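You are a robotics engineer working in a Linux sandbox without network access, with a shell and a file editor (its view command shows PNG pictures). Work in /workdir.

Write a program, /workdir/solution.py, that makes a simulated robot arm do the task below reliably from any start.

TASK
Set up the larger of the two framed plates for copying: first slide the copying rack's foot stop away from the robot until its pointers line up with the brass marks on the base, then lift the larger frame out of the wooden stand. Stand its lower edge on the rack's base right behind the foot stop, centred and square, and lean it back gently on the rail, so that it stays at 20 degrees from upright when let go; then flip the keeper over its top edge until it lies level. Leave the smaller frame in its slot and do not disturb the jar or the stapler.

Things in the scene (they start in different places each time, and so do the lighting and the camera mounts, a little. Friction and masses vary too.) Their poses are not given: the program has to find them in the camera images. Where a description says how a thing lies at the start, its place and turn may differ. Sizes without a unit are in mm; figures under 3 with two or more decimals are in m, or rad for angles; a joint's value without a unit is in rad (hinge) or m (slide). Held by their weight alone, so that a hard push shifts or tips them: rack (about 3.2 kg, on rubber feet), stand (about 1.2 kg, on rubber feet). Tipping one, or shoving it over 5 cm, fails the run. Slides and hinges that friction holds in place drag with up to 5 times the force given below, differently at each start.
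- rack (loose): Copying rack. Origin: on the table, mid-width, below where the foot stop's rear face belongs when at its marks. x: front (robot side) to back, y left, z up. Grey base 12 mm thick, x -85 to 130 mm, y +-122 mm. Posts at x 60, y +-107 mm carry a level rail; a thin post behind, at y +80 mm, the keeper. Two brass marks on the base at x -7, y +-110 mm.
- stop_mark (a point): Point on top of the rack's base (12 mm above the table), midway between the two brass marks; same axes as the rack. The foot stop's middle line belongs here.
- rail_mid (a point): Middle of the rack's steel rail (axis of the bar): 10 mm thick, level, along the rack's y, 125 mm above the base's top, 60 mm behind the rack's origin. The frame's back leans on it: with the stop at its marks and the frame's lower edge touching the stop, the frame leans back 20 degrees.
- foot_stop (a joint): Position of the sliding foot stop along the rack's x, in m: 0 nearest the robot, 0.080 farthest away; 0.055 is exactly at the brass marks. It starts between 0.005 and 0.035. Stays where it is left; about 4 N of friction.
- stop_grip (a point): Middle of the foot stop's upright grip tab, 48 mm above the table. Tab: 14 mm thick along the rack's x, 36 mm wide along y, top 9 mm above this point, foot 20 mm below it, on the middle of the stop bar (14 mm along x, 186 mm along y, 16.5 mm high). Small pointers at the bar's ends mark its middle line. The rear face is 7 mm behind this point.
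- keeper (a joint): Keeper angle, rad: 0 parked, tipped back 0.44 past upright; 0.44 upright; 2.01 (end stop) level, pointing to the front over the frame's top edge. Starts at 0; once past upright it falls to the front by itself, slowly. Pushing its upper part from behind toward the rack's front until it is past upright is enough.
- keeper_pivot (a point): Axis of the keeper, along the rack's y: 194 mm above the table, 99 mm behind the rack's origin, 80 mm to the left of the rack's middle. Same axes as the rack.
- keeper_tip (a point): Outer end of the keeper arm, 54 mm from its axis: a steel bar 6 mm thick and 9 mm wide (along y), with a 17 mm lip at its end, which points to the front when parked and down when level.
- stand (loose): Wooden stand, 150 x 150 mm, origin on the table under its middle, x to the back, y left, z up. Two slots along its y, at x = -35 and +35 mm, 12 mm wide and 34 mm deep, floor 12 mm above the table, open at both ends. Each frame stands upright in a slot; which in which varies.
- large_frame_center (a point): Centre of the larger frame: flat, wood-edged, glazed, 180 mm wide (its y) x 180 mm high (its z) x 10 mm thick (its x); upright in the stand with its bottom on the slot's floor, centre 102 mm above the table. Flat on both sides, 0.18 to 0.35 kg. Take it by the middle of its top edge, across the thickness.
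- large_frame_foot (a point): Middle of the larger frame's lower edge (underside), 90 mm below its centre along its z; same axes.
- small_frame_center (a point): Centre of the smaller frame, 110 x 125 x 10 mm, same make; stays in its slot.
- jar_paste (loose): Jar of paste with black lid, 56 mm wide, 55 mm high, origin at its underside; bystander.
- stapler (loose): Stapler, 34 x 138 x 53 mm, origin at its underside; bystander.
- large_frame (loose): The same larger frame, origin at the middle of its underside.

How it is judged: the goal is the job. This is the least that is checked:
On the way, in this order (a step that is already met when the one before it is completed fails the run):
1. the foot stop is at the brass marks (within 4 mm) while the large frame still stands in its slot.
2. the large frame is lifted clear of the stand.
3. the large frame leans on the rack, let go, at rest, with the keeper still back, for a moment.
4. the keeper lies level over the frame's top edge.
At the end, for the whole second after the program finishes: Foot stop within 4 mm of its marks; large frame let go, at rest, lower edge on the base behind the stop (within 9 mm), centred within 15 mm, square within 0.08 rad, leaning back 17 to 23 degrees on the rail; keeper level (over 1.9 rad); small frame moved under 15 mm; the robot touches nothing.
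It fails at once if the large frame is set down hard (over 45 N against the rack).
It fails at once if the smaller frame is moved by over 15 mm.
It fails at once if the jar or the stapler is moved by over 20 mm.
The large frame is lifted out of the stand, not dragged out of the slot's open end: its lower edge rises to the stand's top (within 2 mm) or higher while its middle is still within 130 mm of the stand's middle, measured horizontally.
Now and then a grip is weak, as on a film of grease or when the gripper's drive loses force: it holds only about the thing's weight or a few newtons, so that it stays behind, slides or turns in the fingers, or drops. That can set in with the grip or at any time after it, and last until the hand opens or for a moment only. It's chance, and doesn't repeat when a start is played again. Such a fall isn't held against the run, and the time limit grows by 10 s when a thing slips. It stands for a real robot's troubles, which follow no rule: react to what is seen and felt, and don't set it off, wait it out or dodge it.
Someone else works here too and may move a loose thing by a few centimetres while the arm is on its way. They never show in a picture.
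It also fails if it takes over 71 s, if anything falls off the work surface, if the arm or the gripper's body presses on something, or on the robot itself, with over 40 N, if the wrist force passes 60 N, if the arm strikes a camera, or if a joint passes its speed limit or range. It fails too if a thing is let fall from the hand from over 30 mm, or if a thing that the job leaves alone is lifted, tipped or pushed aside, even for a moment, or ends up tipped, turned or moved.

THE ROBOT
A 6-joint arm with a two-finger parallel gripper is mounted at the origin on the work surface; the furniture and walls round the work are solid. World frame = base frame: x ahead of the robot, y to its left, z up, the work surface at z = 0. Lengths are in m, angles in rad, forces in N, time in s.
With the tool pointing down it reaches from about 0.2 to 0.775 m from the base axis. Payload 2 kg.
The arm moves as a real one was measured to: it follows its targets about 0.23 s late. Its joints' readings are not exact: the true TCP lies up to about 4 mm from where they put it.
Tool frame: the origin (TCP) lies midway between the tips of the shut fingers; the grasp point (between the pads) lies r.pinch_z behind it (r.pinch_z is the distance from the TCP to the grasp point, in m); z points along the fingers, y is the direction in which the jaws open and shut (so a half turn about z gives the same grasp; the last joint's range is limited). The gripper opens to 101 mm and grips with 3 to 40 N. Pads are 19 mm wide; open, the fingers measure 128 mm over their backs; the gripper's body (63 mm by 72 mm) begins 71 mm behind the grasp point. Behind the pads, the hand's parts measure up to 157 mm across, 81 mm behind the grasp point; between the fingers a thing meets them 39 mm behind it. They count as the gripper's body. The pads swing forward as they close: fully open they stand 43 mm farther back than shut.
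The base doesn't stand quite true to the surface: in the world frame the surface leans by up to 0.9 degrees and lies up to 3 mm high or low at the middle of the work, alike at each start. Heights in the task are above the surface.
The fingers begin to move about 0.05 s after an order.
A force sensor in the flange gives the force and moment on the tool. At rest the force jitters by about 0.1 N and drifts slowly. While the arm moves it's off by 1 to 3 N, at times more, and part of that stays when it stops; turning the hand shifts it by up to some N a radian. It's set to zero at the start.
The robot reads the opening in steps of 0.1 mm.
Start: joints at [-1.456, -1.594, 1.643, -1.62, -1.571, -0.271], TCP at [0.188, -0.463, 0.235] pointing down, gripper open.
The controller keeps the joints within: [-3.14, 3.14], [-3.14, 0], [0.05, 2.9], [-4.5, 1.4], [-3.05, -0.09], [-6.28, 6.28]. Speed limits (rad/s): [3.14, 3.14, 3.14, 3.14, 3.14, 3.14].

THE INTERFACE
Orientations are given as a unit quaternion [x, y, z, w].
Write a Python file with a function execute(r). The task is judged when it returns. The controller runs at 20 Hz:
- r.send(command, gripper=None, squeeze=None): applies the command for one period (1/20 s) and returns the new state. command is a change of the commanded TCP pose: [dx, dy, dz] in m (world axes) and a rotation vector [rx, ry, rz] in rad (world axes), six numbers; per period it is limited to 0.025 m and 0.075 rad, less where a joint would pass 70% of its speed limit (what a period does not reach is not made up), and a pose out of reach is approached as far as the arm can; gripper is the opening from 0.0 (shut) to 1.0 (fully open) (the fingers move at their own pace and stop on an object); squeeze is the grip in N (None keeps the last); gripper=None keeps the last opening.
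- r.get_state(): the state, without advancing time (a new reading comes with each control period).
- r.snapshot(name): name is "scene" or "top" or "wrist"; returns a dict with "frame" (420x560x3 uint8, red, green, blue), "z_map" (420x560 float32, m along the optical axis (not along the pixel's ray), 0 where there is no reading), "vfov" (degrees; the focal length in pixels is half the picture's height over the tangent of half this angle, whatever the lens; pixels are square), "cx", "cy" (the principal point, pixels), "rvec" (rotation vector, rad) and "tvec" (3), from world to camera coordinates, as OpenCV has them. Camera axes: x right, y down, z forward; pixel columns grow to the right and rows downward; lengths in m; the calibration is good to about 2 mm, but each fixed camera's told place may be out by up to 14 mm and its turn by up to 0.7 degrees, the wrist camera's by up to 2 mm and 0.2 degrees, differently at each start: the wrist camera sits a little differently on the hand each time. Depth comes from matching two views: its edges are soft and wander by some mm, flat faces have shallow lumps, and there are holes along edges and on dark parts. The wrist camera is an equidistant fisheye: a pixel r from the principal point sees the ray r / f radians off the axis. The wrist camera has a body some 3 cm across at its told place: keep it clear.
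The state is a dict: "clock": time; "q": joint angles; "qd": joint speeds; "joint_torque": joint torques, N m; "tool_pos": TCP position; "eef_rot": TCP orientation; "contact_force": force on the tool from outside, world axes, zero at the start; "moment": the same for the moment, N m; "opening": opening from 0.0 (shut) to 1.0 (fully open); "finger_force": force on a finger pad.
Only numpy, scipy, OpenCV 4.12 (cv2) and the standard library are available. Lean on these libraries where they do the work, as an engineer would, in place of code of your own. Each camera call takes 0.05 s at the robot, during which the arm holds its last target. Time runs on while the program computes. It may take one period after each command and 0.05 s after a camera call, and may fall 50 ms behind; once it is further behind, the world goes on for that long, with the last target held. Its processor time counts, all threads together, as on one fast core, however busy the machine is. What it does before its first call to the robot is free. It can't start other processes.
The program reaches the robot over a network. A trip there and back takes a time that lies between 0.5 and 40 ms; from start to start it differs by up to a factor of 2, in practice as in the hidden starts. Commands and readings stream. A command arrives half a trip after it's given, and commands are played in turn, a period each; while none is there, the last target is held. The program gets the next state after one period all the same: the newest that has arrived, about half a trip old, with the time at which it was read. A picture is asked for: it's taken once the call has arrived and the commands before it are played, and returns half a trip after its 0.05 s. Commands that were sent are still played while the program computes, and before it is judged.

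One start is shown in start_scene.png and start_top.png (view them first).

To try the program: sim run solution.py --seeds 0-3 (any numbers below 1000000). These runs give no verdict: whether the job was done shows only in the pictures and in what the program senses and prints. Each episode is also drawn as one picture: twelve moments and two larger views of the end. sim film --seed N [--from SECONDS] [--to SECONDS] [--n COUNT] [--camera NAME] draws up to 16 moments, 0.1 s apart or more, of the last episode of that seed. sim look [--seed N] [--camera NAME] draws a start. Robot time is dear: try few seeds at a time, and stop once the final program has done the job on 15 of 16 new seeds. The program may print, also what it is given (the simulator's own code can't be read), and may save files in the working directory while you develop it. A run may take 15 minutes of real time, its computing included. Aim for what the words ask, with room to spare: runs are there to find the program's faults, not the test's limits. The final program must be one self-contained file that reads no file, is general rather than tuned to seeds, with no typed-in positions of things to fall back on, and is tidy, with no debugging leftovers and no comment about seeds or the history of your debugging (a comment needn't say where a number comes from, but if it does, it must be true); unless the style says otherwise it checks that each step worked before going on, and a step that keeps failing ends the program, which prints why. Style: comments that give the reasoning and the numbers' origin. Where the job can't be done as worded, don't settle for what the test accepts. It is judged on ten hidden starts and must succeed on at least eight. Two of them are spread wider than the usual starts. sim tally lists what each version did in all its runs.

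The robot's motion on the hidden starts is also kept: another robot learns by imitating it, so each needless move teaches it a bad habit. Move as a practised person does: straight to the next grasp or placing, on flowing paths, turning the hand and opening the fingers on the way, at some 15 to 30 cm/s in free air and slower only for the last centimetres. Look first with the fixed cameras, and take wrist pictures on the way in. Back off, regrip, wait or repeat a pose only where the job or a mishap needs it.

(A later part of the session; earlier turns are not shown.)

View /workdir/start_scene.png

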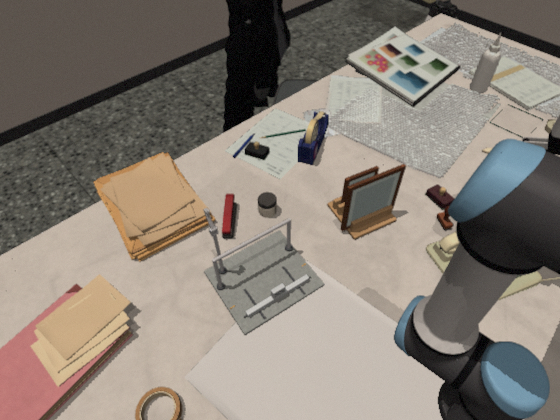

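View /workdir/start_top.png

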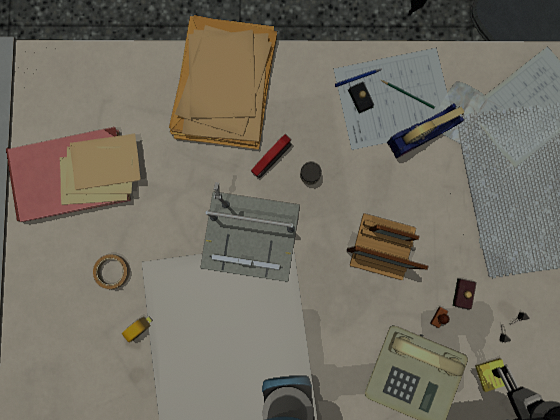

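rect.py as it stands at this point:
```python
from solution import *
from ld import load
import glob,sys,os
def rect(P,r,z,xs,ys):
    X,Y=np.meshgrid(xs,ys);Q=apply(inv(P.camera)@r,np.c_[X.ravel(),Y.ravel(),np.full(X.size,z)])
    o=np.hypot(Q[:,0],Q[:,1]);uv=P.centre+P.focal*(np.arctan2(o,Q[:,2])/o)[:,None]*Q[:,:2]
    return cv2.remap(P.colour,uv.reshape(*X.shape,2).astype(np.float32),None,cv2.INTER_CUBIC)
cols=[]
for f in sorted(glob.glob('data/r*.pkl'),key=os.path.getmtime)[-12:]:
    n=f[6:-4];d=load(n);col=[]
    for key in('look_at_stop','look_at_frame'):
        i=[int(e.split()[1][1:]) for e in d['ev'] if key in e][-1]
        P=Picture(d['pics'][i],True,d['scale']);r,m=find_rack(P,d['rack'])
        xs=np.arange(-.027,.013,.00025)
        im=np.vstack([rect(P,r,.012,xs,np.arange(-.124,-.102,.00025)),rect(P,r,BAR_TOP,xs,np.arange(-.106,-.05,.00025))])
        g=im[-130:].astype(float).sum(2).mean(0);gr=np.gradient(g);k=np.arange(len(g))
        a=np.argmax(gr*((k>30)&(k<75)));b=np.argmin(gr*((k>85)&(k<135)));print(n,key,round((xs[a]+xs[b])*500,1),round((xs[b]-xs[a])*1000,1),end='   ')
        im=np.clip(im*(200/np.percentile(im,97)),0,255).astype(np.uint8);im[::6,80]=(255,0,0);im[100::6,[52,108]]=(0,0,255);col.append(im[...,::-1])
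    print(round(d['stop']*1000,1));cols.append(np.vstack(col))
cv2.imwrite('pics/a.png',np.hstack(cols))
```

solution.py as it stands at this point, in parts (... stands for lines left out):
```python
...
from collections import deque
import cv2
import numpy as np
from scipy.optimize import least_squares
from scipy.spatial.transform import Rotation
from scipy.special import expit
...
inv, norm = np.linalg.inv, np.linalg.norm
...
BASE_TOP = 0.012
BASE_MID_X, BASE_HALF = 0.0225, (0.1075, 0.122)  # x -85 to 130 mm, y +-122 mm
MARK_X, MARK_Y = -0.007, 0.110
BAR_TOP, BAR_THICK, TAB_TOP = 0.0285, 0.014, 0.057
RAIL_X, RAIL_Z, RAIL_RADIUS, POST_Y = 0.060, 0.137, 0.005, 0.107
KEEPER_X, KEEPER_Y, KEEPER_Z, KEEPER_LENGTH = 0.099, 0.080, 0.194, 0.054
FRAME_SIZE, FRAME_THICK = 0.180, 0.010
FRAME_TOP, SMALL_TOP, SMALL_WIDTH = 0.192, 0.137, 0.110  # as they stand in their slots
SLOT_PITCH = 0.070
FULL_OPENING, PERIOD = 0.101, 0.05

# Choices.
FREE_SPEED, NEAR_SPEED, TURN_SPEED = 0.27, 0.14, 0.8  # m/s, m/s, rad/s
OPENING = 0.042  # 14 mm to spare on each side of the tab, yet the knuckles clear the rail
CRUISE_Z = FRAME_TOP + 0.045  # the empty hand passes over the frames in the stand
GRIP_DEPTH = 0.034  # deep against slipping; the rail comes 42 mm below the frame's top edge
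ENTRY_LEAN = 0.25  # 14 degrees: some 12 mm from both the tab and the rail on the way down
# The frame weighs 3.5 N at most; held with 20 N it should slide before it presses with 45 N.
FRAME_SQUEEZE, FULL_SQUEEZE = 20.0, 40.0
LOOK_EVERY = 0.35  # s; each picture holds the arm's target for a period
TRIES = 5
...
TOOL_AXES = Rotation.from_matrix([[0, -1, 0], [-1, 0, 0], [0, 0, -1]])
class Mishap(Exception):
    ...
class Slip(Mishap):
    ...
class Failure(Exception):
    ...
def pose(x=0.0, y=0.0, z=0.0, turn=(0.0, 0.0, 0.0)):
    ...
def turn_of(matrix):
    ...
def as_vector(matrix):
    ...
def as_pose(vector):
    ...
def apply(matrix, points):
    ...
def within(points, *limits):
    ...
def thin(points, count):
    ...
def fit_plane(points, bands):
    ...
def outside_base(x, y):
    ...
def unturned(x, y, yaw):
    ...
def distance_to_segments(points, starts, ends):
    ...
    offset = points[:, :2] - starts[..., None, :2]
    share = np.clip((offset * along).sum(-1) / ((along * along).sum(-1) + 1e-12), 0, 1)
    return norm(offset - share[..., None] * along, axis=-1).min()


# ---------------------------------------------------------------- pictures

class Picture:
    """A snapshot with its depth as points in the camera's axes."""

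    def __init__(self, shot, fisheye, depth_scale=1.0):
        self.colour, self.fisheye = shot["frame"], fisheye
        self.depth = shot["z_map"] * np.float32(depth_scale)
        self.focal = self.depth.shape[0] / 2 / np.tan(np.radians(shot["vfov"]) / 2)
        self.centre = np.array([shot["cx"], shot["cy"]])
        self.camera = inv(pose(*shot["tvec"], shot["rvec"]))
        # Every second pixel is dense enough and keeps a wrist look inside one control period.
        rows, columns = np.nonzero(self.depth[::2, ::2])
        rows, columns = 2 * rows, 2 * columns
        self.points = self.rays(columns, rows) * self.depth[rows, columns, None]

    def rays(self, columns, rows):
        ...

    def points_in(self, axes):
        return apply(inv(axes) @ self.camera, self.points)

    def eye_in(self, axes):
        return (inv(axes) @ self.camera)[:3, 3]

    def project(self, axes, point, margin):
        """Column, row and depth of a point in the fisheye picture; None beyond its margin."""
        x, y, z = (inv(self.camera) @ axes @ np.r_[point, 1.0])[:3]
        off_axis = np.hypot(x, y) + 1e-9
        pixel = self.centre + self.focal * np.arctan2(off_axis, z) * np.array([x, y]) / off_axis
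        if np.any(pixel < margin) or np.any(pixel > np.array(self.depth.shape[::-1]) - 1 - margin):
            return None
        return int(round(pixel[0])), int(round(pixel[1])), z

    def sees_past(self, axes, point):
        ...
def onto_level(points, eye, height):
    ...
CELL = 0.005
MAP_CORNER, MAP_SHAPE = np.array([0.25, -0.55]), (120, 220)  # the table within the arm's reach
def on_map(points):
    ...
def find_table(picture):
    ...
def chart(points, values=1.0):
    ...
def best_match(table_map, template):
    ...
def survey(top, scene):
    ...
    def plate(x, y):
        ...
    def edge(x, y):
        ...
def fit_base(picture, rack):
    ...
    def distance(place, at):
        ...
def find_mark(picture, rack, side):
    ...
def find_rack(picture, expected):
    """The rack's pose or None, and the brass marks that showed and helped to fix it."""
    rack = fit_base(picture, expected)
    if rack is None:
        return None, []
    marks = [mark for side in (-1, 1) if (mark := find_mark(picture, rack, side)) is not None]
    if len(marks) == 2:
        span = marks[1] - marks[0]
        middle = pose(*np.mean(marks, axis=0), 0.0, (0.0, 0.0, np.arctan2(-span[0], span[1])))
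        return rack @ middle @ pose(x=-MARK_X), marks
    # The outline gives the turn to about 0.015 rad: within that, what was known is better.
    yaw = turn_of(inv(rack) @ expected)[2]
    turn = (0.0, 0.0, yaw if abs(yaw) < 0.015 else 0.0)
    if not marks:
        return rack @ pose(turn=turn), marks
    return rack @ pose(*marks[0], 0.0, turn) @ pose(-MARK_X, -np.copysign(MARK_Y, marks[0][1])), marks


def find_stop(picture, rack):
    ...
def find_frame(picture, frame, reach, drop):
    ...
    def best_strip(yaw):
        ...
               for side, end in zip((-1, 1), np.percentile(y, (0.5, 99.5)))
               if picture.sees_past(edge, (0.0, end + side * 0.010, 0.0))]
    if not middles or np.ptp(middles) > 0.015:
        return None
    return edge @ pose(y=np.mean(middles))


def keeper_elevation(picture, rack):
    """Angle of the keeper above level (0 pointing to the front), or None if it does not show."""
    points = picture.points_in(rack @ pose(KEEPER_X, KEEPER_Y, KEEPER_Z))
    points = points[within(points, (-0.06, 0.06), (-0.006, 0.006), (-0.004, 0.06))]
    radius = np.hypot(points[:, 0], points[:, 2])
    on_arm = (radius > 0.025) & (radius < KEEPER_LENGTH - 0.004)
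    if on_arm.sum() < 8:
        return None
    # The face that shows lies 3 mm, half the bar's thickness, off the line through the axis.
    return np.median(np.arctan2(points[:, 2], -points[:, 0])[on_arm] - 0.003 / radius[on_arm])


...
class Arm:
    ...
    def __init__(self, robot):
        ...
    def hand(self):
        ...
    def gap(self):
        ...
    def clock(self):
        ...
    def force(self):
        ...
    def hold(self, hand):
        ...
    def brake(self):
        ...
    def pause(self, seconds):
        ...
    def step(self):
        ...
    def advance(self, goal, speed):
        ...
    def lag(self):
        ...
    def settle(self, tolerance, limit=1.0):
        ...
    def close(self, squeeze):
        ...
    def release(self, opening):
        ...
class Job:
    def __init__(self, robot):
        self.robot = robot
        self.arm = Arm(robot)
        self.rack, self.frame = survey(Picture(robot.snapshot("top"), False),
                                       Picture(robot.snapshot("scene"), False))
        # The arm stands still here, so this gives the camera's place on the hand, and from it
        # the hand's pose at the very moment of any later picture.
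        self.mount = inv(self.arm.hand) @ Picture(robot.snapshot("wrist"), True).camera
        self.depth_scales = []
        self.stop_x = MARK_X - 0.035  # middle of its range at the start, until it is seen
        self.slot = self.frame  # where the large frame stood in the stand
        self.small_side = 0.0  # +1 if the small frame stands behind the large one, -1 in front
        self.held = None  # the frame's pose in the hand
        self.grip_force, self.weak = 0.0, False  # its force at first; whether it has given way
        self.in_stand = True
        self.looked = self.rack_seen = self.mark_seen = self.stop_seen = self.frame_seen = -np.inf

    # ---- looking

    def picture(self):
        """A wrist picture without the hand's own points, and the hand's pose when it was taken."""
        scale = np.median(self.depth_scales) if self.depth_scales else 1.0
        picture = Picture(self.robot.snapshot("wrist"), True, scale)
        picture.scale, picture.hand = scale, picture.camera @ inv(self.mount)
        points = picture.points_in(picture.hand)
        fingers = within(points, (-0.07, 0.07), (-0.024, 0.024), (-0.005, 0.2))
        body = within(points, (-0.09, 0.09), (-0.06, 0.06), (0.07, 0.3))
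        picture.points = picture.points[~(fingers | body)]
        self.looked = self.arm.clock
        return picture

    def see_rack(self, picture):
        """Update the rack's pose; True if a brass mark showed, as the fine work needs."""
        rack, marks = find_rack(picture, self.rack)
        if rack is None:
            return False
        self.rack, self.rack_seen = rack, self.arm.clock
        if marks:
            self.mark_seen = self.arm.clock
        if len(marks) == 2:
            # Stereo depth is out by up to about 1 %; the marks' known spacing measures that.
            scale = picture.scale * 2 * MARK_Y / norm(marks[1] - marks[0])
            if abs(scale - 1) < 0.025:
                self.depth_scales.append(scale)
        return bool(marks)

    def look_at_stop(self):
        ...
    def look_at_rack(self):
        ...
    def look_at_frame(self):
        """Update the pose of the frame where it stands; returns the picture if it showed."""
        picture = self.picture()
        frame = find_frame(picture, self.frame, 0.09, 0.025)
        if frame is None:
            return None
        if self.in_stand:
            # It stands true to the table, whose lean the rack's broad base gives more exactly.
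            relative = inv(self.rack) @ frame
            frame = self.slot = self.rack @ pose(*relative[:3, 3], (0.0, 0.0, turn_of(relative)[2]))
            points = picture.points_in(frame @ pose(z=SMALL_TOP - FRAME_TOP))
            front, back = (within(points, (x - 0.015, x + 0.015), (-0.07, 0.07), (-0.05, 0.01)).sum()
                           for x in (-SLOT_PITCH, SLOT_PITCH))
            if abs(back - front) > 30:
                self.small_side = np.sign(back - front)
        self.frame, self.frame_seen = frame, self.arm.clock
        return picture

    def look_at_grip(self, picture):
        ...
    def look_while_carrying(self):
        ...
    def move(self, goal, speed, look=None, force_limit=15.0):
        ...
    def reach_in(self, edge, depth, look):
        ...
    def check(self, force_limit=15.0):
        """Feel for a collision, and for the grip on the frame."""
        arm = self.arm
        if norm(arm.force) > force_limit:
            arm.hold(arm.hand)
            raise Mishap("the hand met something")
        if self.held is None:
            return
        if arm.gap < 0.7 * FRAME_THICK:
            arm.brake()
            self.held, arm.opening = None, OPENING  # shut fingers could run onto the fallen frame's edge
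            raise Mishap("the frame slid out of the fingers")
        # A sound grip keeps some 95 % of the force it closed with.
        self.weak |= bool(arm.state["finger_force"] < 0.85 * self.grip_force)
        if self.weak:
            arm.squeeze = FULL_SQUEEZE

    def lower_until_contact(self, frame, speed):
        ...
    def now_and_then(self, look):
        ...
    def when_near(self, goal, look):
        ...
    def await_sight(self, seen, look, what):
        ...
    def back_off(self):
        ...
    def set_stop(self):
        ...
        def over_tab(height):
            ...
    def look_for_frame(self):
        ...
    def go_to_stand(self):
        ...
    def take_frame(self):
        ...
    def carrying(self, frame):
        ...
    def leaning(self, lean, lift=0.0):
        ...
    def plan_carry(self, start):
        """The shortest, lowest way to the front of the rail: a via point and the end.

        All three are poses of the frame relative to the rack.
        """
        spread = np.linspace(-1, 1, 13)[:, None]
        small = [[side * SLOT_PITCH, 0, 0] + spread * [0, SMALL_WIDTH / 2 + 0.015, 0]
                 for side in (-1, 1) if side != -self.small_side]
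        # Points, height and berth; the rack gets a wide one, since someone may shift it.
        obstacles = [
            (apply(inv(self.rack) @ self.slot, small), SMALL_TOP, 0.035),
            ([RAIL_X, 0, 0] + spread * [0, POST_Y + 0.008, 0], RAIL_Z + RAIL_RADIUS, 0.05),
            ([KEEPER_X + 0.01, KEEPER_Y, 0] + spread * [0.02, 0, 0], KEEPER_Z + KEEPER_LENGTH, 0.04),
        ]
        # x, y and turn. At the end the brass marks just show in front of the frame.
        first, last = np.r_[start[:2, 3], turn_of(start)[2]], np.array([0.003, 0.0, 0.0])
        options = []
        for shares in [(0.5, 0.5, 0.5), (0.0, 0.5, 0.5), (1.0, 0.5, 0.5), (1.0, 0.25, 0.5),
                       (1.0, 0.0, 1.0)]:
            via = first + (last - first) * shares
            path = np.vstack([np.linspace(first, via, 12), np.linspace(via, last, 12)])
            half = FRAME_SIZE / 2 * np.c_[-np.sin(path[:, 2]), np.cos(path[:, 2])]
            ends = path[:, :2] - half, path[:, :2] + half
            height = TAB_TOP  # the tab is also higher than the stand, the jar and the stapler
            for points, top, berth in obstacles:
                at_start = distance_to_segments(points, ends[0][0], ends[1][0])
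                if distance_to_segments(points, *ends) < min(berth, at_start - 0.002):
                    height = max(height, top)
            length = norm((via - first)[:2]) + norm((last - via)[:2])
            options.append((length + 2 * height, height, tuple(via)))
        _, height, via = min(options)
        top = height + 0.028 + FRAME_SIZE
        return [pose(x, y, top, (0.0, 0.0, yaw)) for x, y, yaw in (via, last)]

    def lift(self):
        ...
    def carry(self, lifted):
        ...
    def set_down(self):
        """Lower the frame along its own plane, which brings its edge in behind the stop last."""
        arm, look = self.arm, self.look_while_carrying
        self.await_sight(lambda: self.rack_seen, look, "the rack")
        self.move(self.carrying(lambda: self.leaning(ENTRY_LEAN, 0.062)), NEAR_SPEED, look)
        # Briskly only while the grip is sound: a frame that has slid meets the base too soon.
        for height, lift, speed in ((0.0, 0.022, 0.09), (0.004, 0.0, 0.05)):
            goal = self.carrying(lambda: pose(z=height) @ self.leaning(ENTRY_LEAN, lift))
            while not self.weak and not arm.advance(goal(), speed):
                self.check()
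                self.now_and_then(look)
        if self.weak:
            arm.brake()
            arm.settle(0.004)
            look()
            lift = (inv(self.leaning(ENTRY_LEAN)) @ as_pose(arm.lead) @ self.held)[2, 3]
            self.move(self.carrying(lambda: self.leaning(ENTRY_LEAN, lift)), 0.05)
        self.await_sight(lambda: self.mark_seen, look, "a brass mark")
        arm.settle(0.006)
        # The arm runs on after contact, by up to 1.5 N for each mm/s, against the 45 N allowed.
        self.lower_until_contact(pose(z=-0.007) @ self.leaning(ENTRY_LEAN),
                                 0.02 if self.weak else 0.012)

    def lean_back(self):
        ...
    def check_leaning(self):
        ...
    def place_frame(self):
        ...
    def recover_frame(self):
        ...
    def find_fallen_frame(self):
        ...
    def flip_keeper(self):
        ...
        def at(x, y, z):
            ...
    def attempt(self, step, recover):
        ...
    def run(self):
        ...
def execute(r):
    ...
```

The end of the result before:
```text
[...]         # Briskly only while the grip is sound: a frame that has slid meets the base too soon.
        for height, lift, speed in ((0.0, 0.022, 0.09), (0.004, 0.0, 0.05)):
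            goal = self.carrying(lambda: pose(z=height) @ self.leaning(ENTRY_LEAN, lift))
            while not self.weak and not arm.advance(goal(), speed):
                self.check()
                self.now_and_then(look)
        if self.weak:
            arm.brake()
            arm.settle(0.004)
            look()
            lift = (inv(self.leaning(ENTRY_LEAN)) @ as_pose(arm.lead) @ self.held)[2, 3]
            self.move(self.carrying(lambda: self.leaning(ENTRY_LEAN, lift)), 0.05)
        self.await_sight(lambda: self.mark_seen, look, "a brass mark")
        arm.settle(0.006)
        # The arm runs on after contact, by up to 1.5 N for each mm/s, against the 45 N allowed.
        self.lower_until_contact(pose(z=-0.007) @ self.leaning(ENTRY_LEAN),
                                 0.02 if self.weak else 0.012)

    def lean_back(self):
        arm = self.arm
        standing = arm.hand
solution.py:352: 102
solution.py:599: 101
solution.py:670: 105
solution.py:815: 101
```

```bash
cd /workdir; python3 - <<'E'
s=open('solution.py').read()
def rep(a,b):
    global s
    assert s.count(a)==1,(s.count(a),a)
    s=s.replace(a,b)
def cut(a,b,new):
    global s
    i=s.index(a);j=s.index(b,i) if b else len(s)
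    s=s[:i]+new+s[j:]
rep('''    def project(self, axes, point, margin):
        """Column, row and depth of a point in the fisheye picture; None beyond its margin."""''','''
class WristPicture(Picture):
    """A wrist picture without the hand's own points, and the hand's pose when it was taken."""

    def __init__(self, shot, mount, depth_scale):
        super().__init__(shot, fisheye=True, depth_scale=depth_scale)
        self.depth_scale, self.hand = depth_scale, self.camera @ inv(mount)
        points = self.points_in(self.hand)
        fingers = within(points, (-0.07, 0.07), (-0.024, 0.024), (-0.005, 0.2))
        body = within(points, (-0.09, 0.09), (-0.06, 0.06), (0.07, 0.3))
        self.points = self.points[~(fingers | body)]

    def project(self, axes, point, margin):
        """Column, row and depth of a point; None if it is not `margin` pixels inside the border."""''')
rep("def __init__(self, shot, fisheye, depth_scale=1.0):","def __init__(self, shot, fisheye=False, depth_scale=1.0):")
rep('''        self.camera = inv(pose(*shot["tvec"], shot["rvec"]))
''','''        self.camera = camera_pose(shot)
''')
rep('''class Picture:
''','''def camera_pose(shot):
    return inv(pose(*shot["tvec"], shot["rvec"]))


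class Picture:
''')
cut('    def picture(self):','    def see_rack','''    def picture(self):
        scale = np.median(self.depth_scales) if self.depth_scales else 1.0
        self.looked = self.arm.clock
        return WristPicture(self.robot.snapshot("wrist"), self.mount, scale)

''')
rep("picture.scale * 2","picture.depth_scale * 2")
rep('''survey(Picture(robot.snapshot("top"), False),
                                       Picture(robot.snapshot("scene"), False))''','''survey(Picture(robot.snapshot("top")),
                                       Picture(robot.snapshot("scene")))''')
rep('Picture(robot.snapshot("wrist"), True).camera','camera_pose(robot.snapshot("wrist"))')
rep('''    return rack @ pose(*marks[0], 0.0, turn) @ pose(-MARK_X, -np.copysign(MARK_Y, marks[0][1])), marks
''','''    x, y = marks[0]
    return rack @ pose(x, y, 0.0, turn) @ pose(-MARK_X, -np.copysign(MARK_Y, y)), marks
''')
rep('''            points = picture.points_in(frame @ pose(z=SMALL_TOP - FRAME_TOP))
            front, back = (within(points, (x - 0.015, x + 0.015), (-0.07, 0.07), (-0.05, 0.01)).sum()
                           for x in (-SLOT_PITCH, SLOT_PITCH))
            if abs(back - front) > 30:
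                self.small_side = np.sign(back - front)
''','''            self.small_side = side_of_small_frame(picture, frame) or self.small_side
''')
rep('''def keeper_elevation''','''def side_of_small_frame(picture, frame):
    """+1 if the small frame stands behind the large one, -1 if in front, 0 if it does not show."""
    points = picture.points_in(frame @ pose(z=SMALL_TOP - FRAME_TOP))
    front, back = (within(points, (x - 0.015, x + 0.015), (-0.07, 0.07), (-0.05, 0.01)).sum()
                   for x in (-SLOT_PITCH, SLOT_PITCH))
    return np.sign(back - front) if abs(back - front) > 30 else 0


def keeper_elevation''')
rep("        self.small_side = 0.0  # +1 if the small frame stands behind the large one, -1 in front\n","        self.small_side = 0\n")
rep('''            self.held, arm.opening = None, OPENING  # shut fingers could run onto the fallen frame's edge
''','''            self.held = None
            arm.opening = OPENING  # shut fingers could run onto the fallen frame's edge
''')
rep('''        # Points, height and berth; the rack gets a wide one, since someone may shift it.
        obstacles = [
            (apply(inv(self.rack) @ self.slot, small), SMALL_TOP, 0.035),
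            ([RAIL_X, 0, 0] + spread * [0, POST_Y + 0.008, 0], RAIL_Z + RAIL_RADIUS, 0.05),
            ([KEEPER_X + 0.01, KEEPER_Y, 0] + spread * [0.02, 0, 0], KEEPER_Z + KEEPER_LENGTH, 0.04),
        ]
''','''        rail = [RAIL_X, 0, 0] + spread * [0, POST_Y + 0.008, 0]
        keeper = [KEEPER_X + 0.01, KEEPER_Y, 0] + spread * [0.02, 0, 0]
        # Points, height and berth; the rack gets a wide one, since someone may shift it.
        obstacles = [(apply(inv(self.rack) @ self.slot, small), SMALL_TOP, 0.035),
                     (rail, RAIL_Z + RAIL_RADIUS, 0.05), (keeper, KEEPER_Z + KEEPER_LENGTH, 0.04)]
''')
rep("        top = height + 0.028 + FRAME_SIZE\n","        top = height + 0.028 + FRAME_SIZE  # with room for a frame that slides in the fingers\n")
cut('        self.move(self.carrying(lambda: self.leaning(ENTRY_LEAN, 0.062))','        self.await_sight(lambda: self.mark_seen','''        entry = self.carrying(lambda: self.leaning(ENTRY_LEAN, 0.062))  # 15 mm above the tab

        def place():
            """Where the frame is headed for now, measured from its standing pose."""
            return (inv(self.leaning(ENTRY_LEAN)) @ as_pose(arm.lead) @ self.held)[:3, 3]

        self.move(entry, 0.18, look)
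        # Briskly only while the grip is sound: a frame that has slid meets the base too soon.
        for height, lift, speed in ((0.0, 0.022, 0.09), (0.004, 0.0, 0.05)):
            goal = self.carrying(lambda: pose(z=height) @ self.leaning(ENTRY_LEAN, lift))
            while not self.weak and not arm.advance(goal(), speed):
                self.check()
                self.now_and_then(look)
                if abs(place()[0]) > 0.007:  # the rack was moved: line up anew above the tab
                    self.move(entry, NEAR_SPEED, look)
        if self.weak:
            arm.brake()
            arm.settle(0.004)
            look()
            level = place()[2]
            self.move(self.carrying(lambda: self.leaning(ENTRY_LEAN, level)), 0.05)
''')
rep("0.27, 0.14, 0.8","0.28, 0.15, 0.8")
open('solution.py','w').write(s)
r=open('rect.py').read().replace("Picture(d['pics'][i],True,d['scale'])","WristPicture(d['pics'][i],d['mount'],d['scale'])");open('rect.py','w').write(r)
E
awk 'length>100{print FILENAME":"FNR": "length}' solution.py; rm data/[rp]*
i=126; for k in C B D A; do sim run inj$k.py --seeds $i | grep -v '^1 run'; i=$((i+1)); done; sim run dbg.py --seeds 102,106,116,118 | grep -v drawn
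```

```text
seed 126: ran (13.04 s, 0.21 s of it while the program computed)
  peaks (forces smoothed over 0.04 s; joint_speed as a share of its limit): {'wrist_N': 14.27, 'joint_speed': 0.31}; upsets: ['rack was moved 18 mm at 2.1 s']
  printed:
    inject loose 10.23
    10.4 s: the frame slid out of the fingers; trying again.
    Stopped: the frame fell over, and lying down it is too wide for the jaws.
    saved 520_-202 scale 0.9972 stop -7.0 frame [  75.2  342.9  191.8   -2.9   -0.2 -490.7]
seed 126 drawn, picture: /workdir/pics/film_80_126.png
seed 127: ran (23.91 s, 0.15 s of it while the program computed)
  peaks (forces smoothed over 0.04 s; joint_speed as a share of its limit): {'wrist_N': 21.08, 'joint_speed': 0.3}
  printed:
    inject open 11.28
    11.8 s: the frame slid out of the fingers; trying again.
    saved 555_-129 scale 0.9997 stop -7.2 frame [ 64.9  -0.2 181.7   5.3 335.6  -5.8]
seed 127 drawn, picture: /workdir/pics/film_81_127.png
seed 128: ran (25.91 s, 0.1 s of it while the program computed)
  peaks (forces smoothed over 0.04 s; joint_speed as a share of its limit): {'wrist_N': 16.6, 'joint_speed': 0.35}
  printed:
    inject ff 10.78
    13.7 s: the grip gave way as the frame was lifted; trying again.
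    saved 460_206 scale 0.9978 stop -7.0 frame [ 65.6  -0.3 183.7   1.9 330.3  -4. ]
seed 128 drawn, picture: /workdir/pics/film_82_128.png
seed 129: ran (20.47 s, 0.18 s of it while the program computed)
  peaks (forces smoothed over 0.04 s; joint_speed as a share of its limit): {'wrist_N': 20.32, 'joint_speed': 0.33}
  printed:
    inject open 13.94
    saved 548_155 scale 0.9936 stop -7.3 frame [ 64.1  -0.8 184.3   2.6 336.9   0.6]
seed 129 drawn, picture: /workdir/pics/film_83_129.png
seed 102: ran (22.21 s, 0.17 s of it while the program computed)
  peaks (forces smoothed over 0.04 s; joint_speed as a share of its limit): {'wrist_N': 22.2, 'joint_speed': 0.3}; upsets: ['rack was moved 26 mm at 2.1 s']
  printed:
    saved 492_-132 scale 0.9995 stop -7.5 frame [ 64.7  -0.5 182.5   4.3 336.7  -1.7]
seed 106: ran (24.21 s, 0.11 s of it while the program computed)
  peaks (forces smoothed over 0.04 s; joint_speed as a share of its limit): {'wrist_N': 14.78, 'joint_speed': 0.33}
  printed:
    saved 489_288 scale 1.0008 stop -6.9 frame [ 65.7  -0.6 183.6   6.9 330.2  -3.4]
seed 116: ran (20.67 s, 0.09 s of it while the program computed)
  peaks (forces smoothed over 0.04 s; joint_speed as a share of its limit): {'wrist_N': 19.73, 'joint_speed': 0.27}
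  printed:
    saved 613_-123 scale 0.9933 stop -7.4 frame [ 65.6  -0.5 181.9   7.6 338.   -7. ]
seed 118: ran (25.87 s, 0.16 s of it while the program computed)
  peaks (forces smoothed over 0.04 s; joint_speed as a share of its limit): {'wrist_N': 17.41, 'joint_speed': 0.36}; upsets: ['rack was moved 15 mm at 3.1 s']
  printed:
    10.9 s: the grip gave way as the frame was lifted; trying again.
    12.8 s: the grip gave way as the frame was lifted; trying again.
    saved 451_222 scale 0.9999 stop -7.2 frame [ 65.9  -0.7 182.9   0.2 333.8 -10.8]
4 run
```

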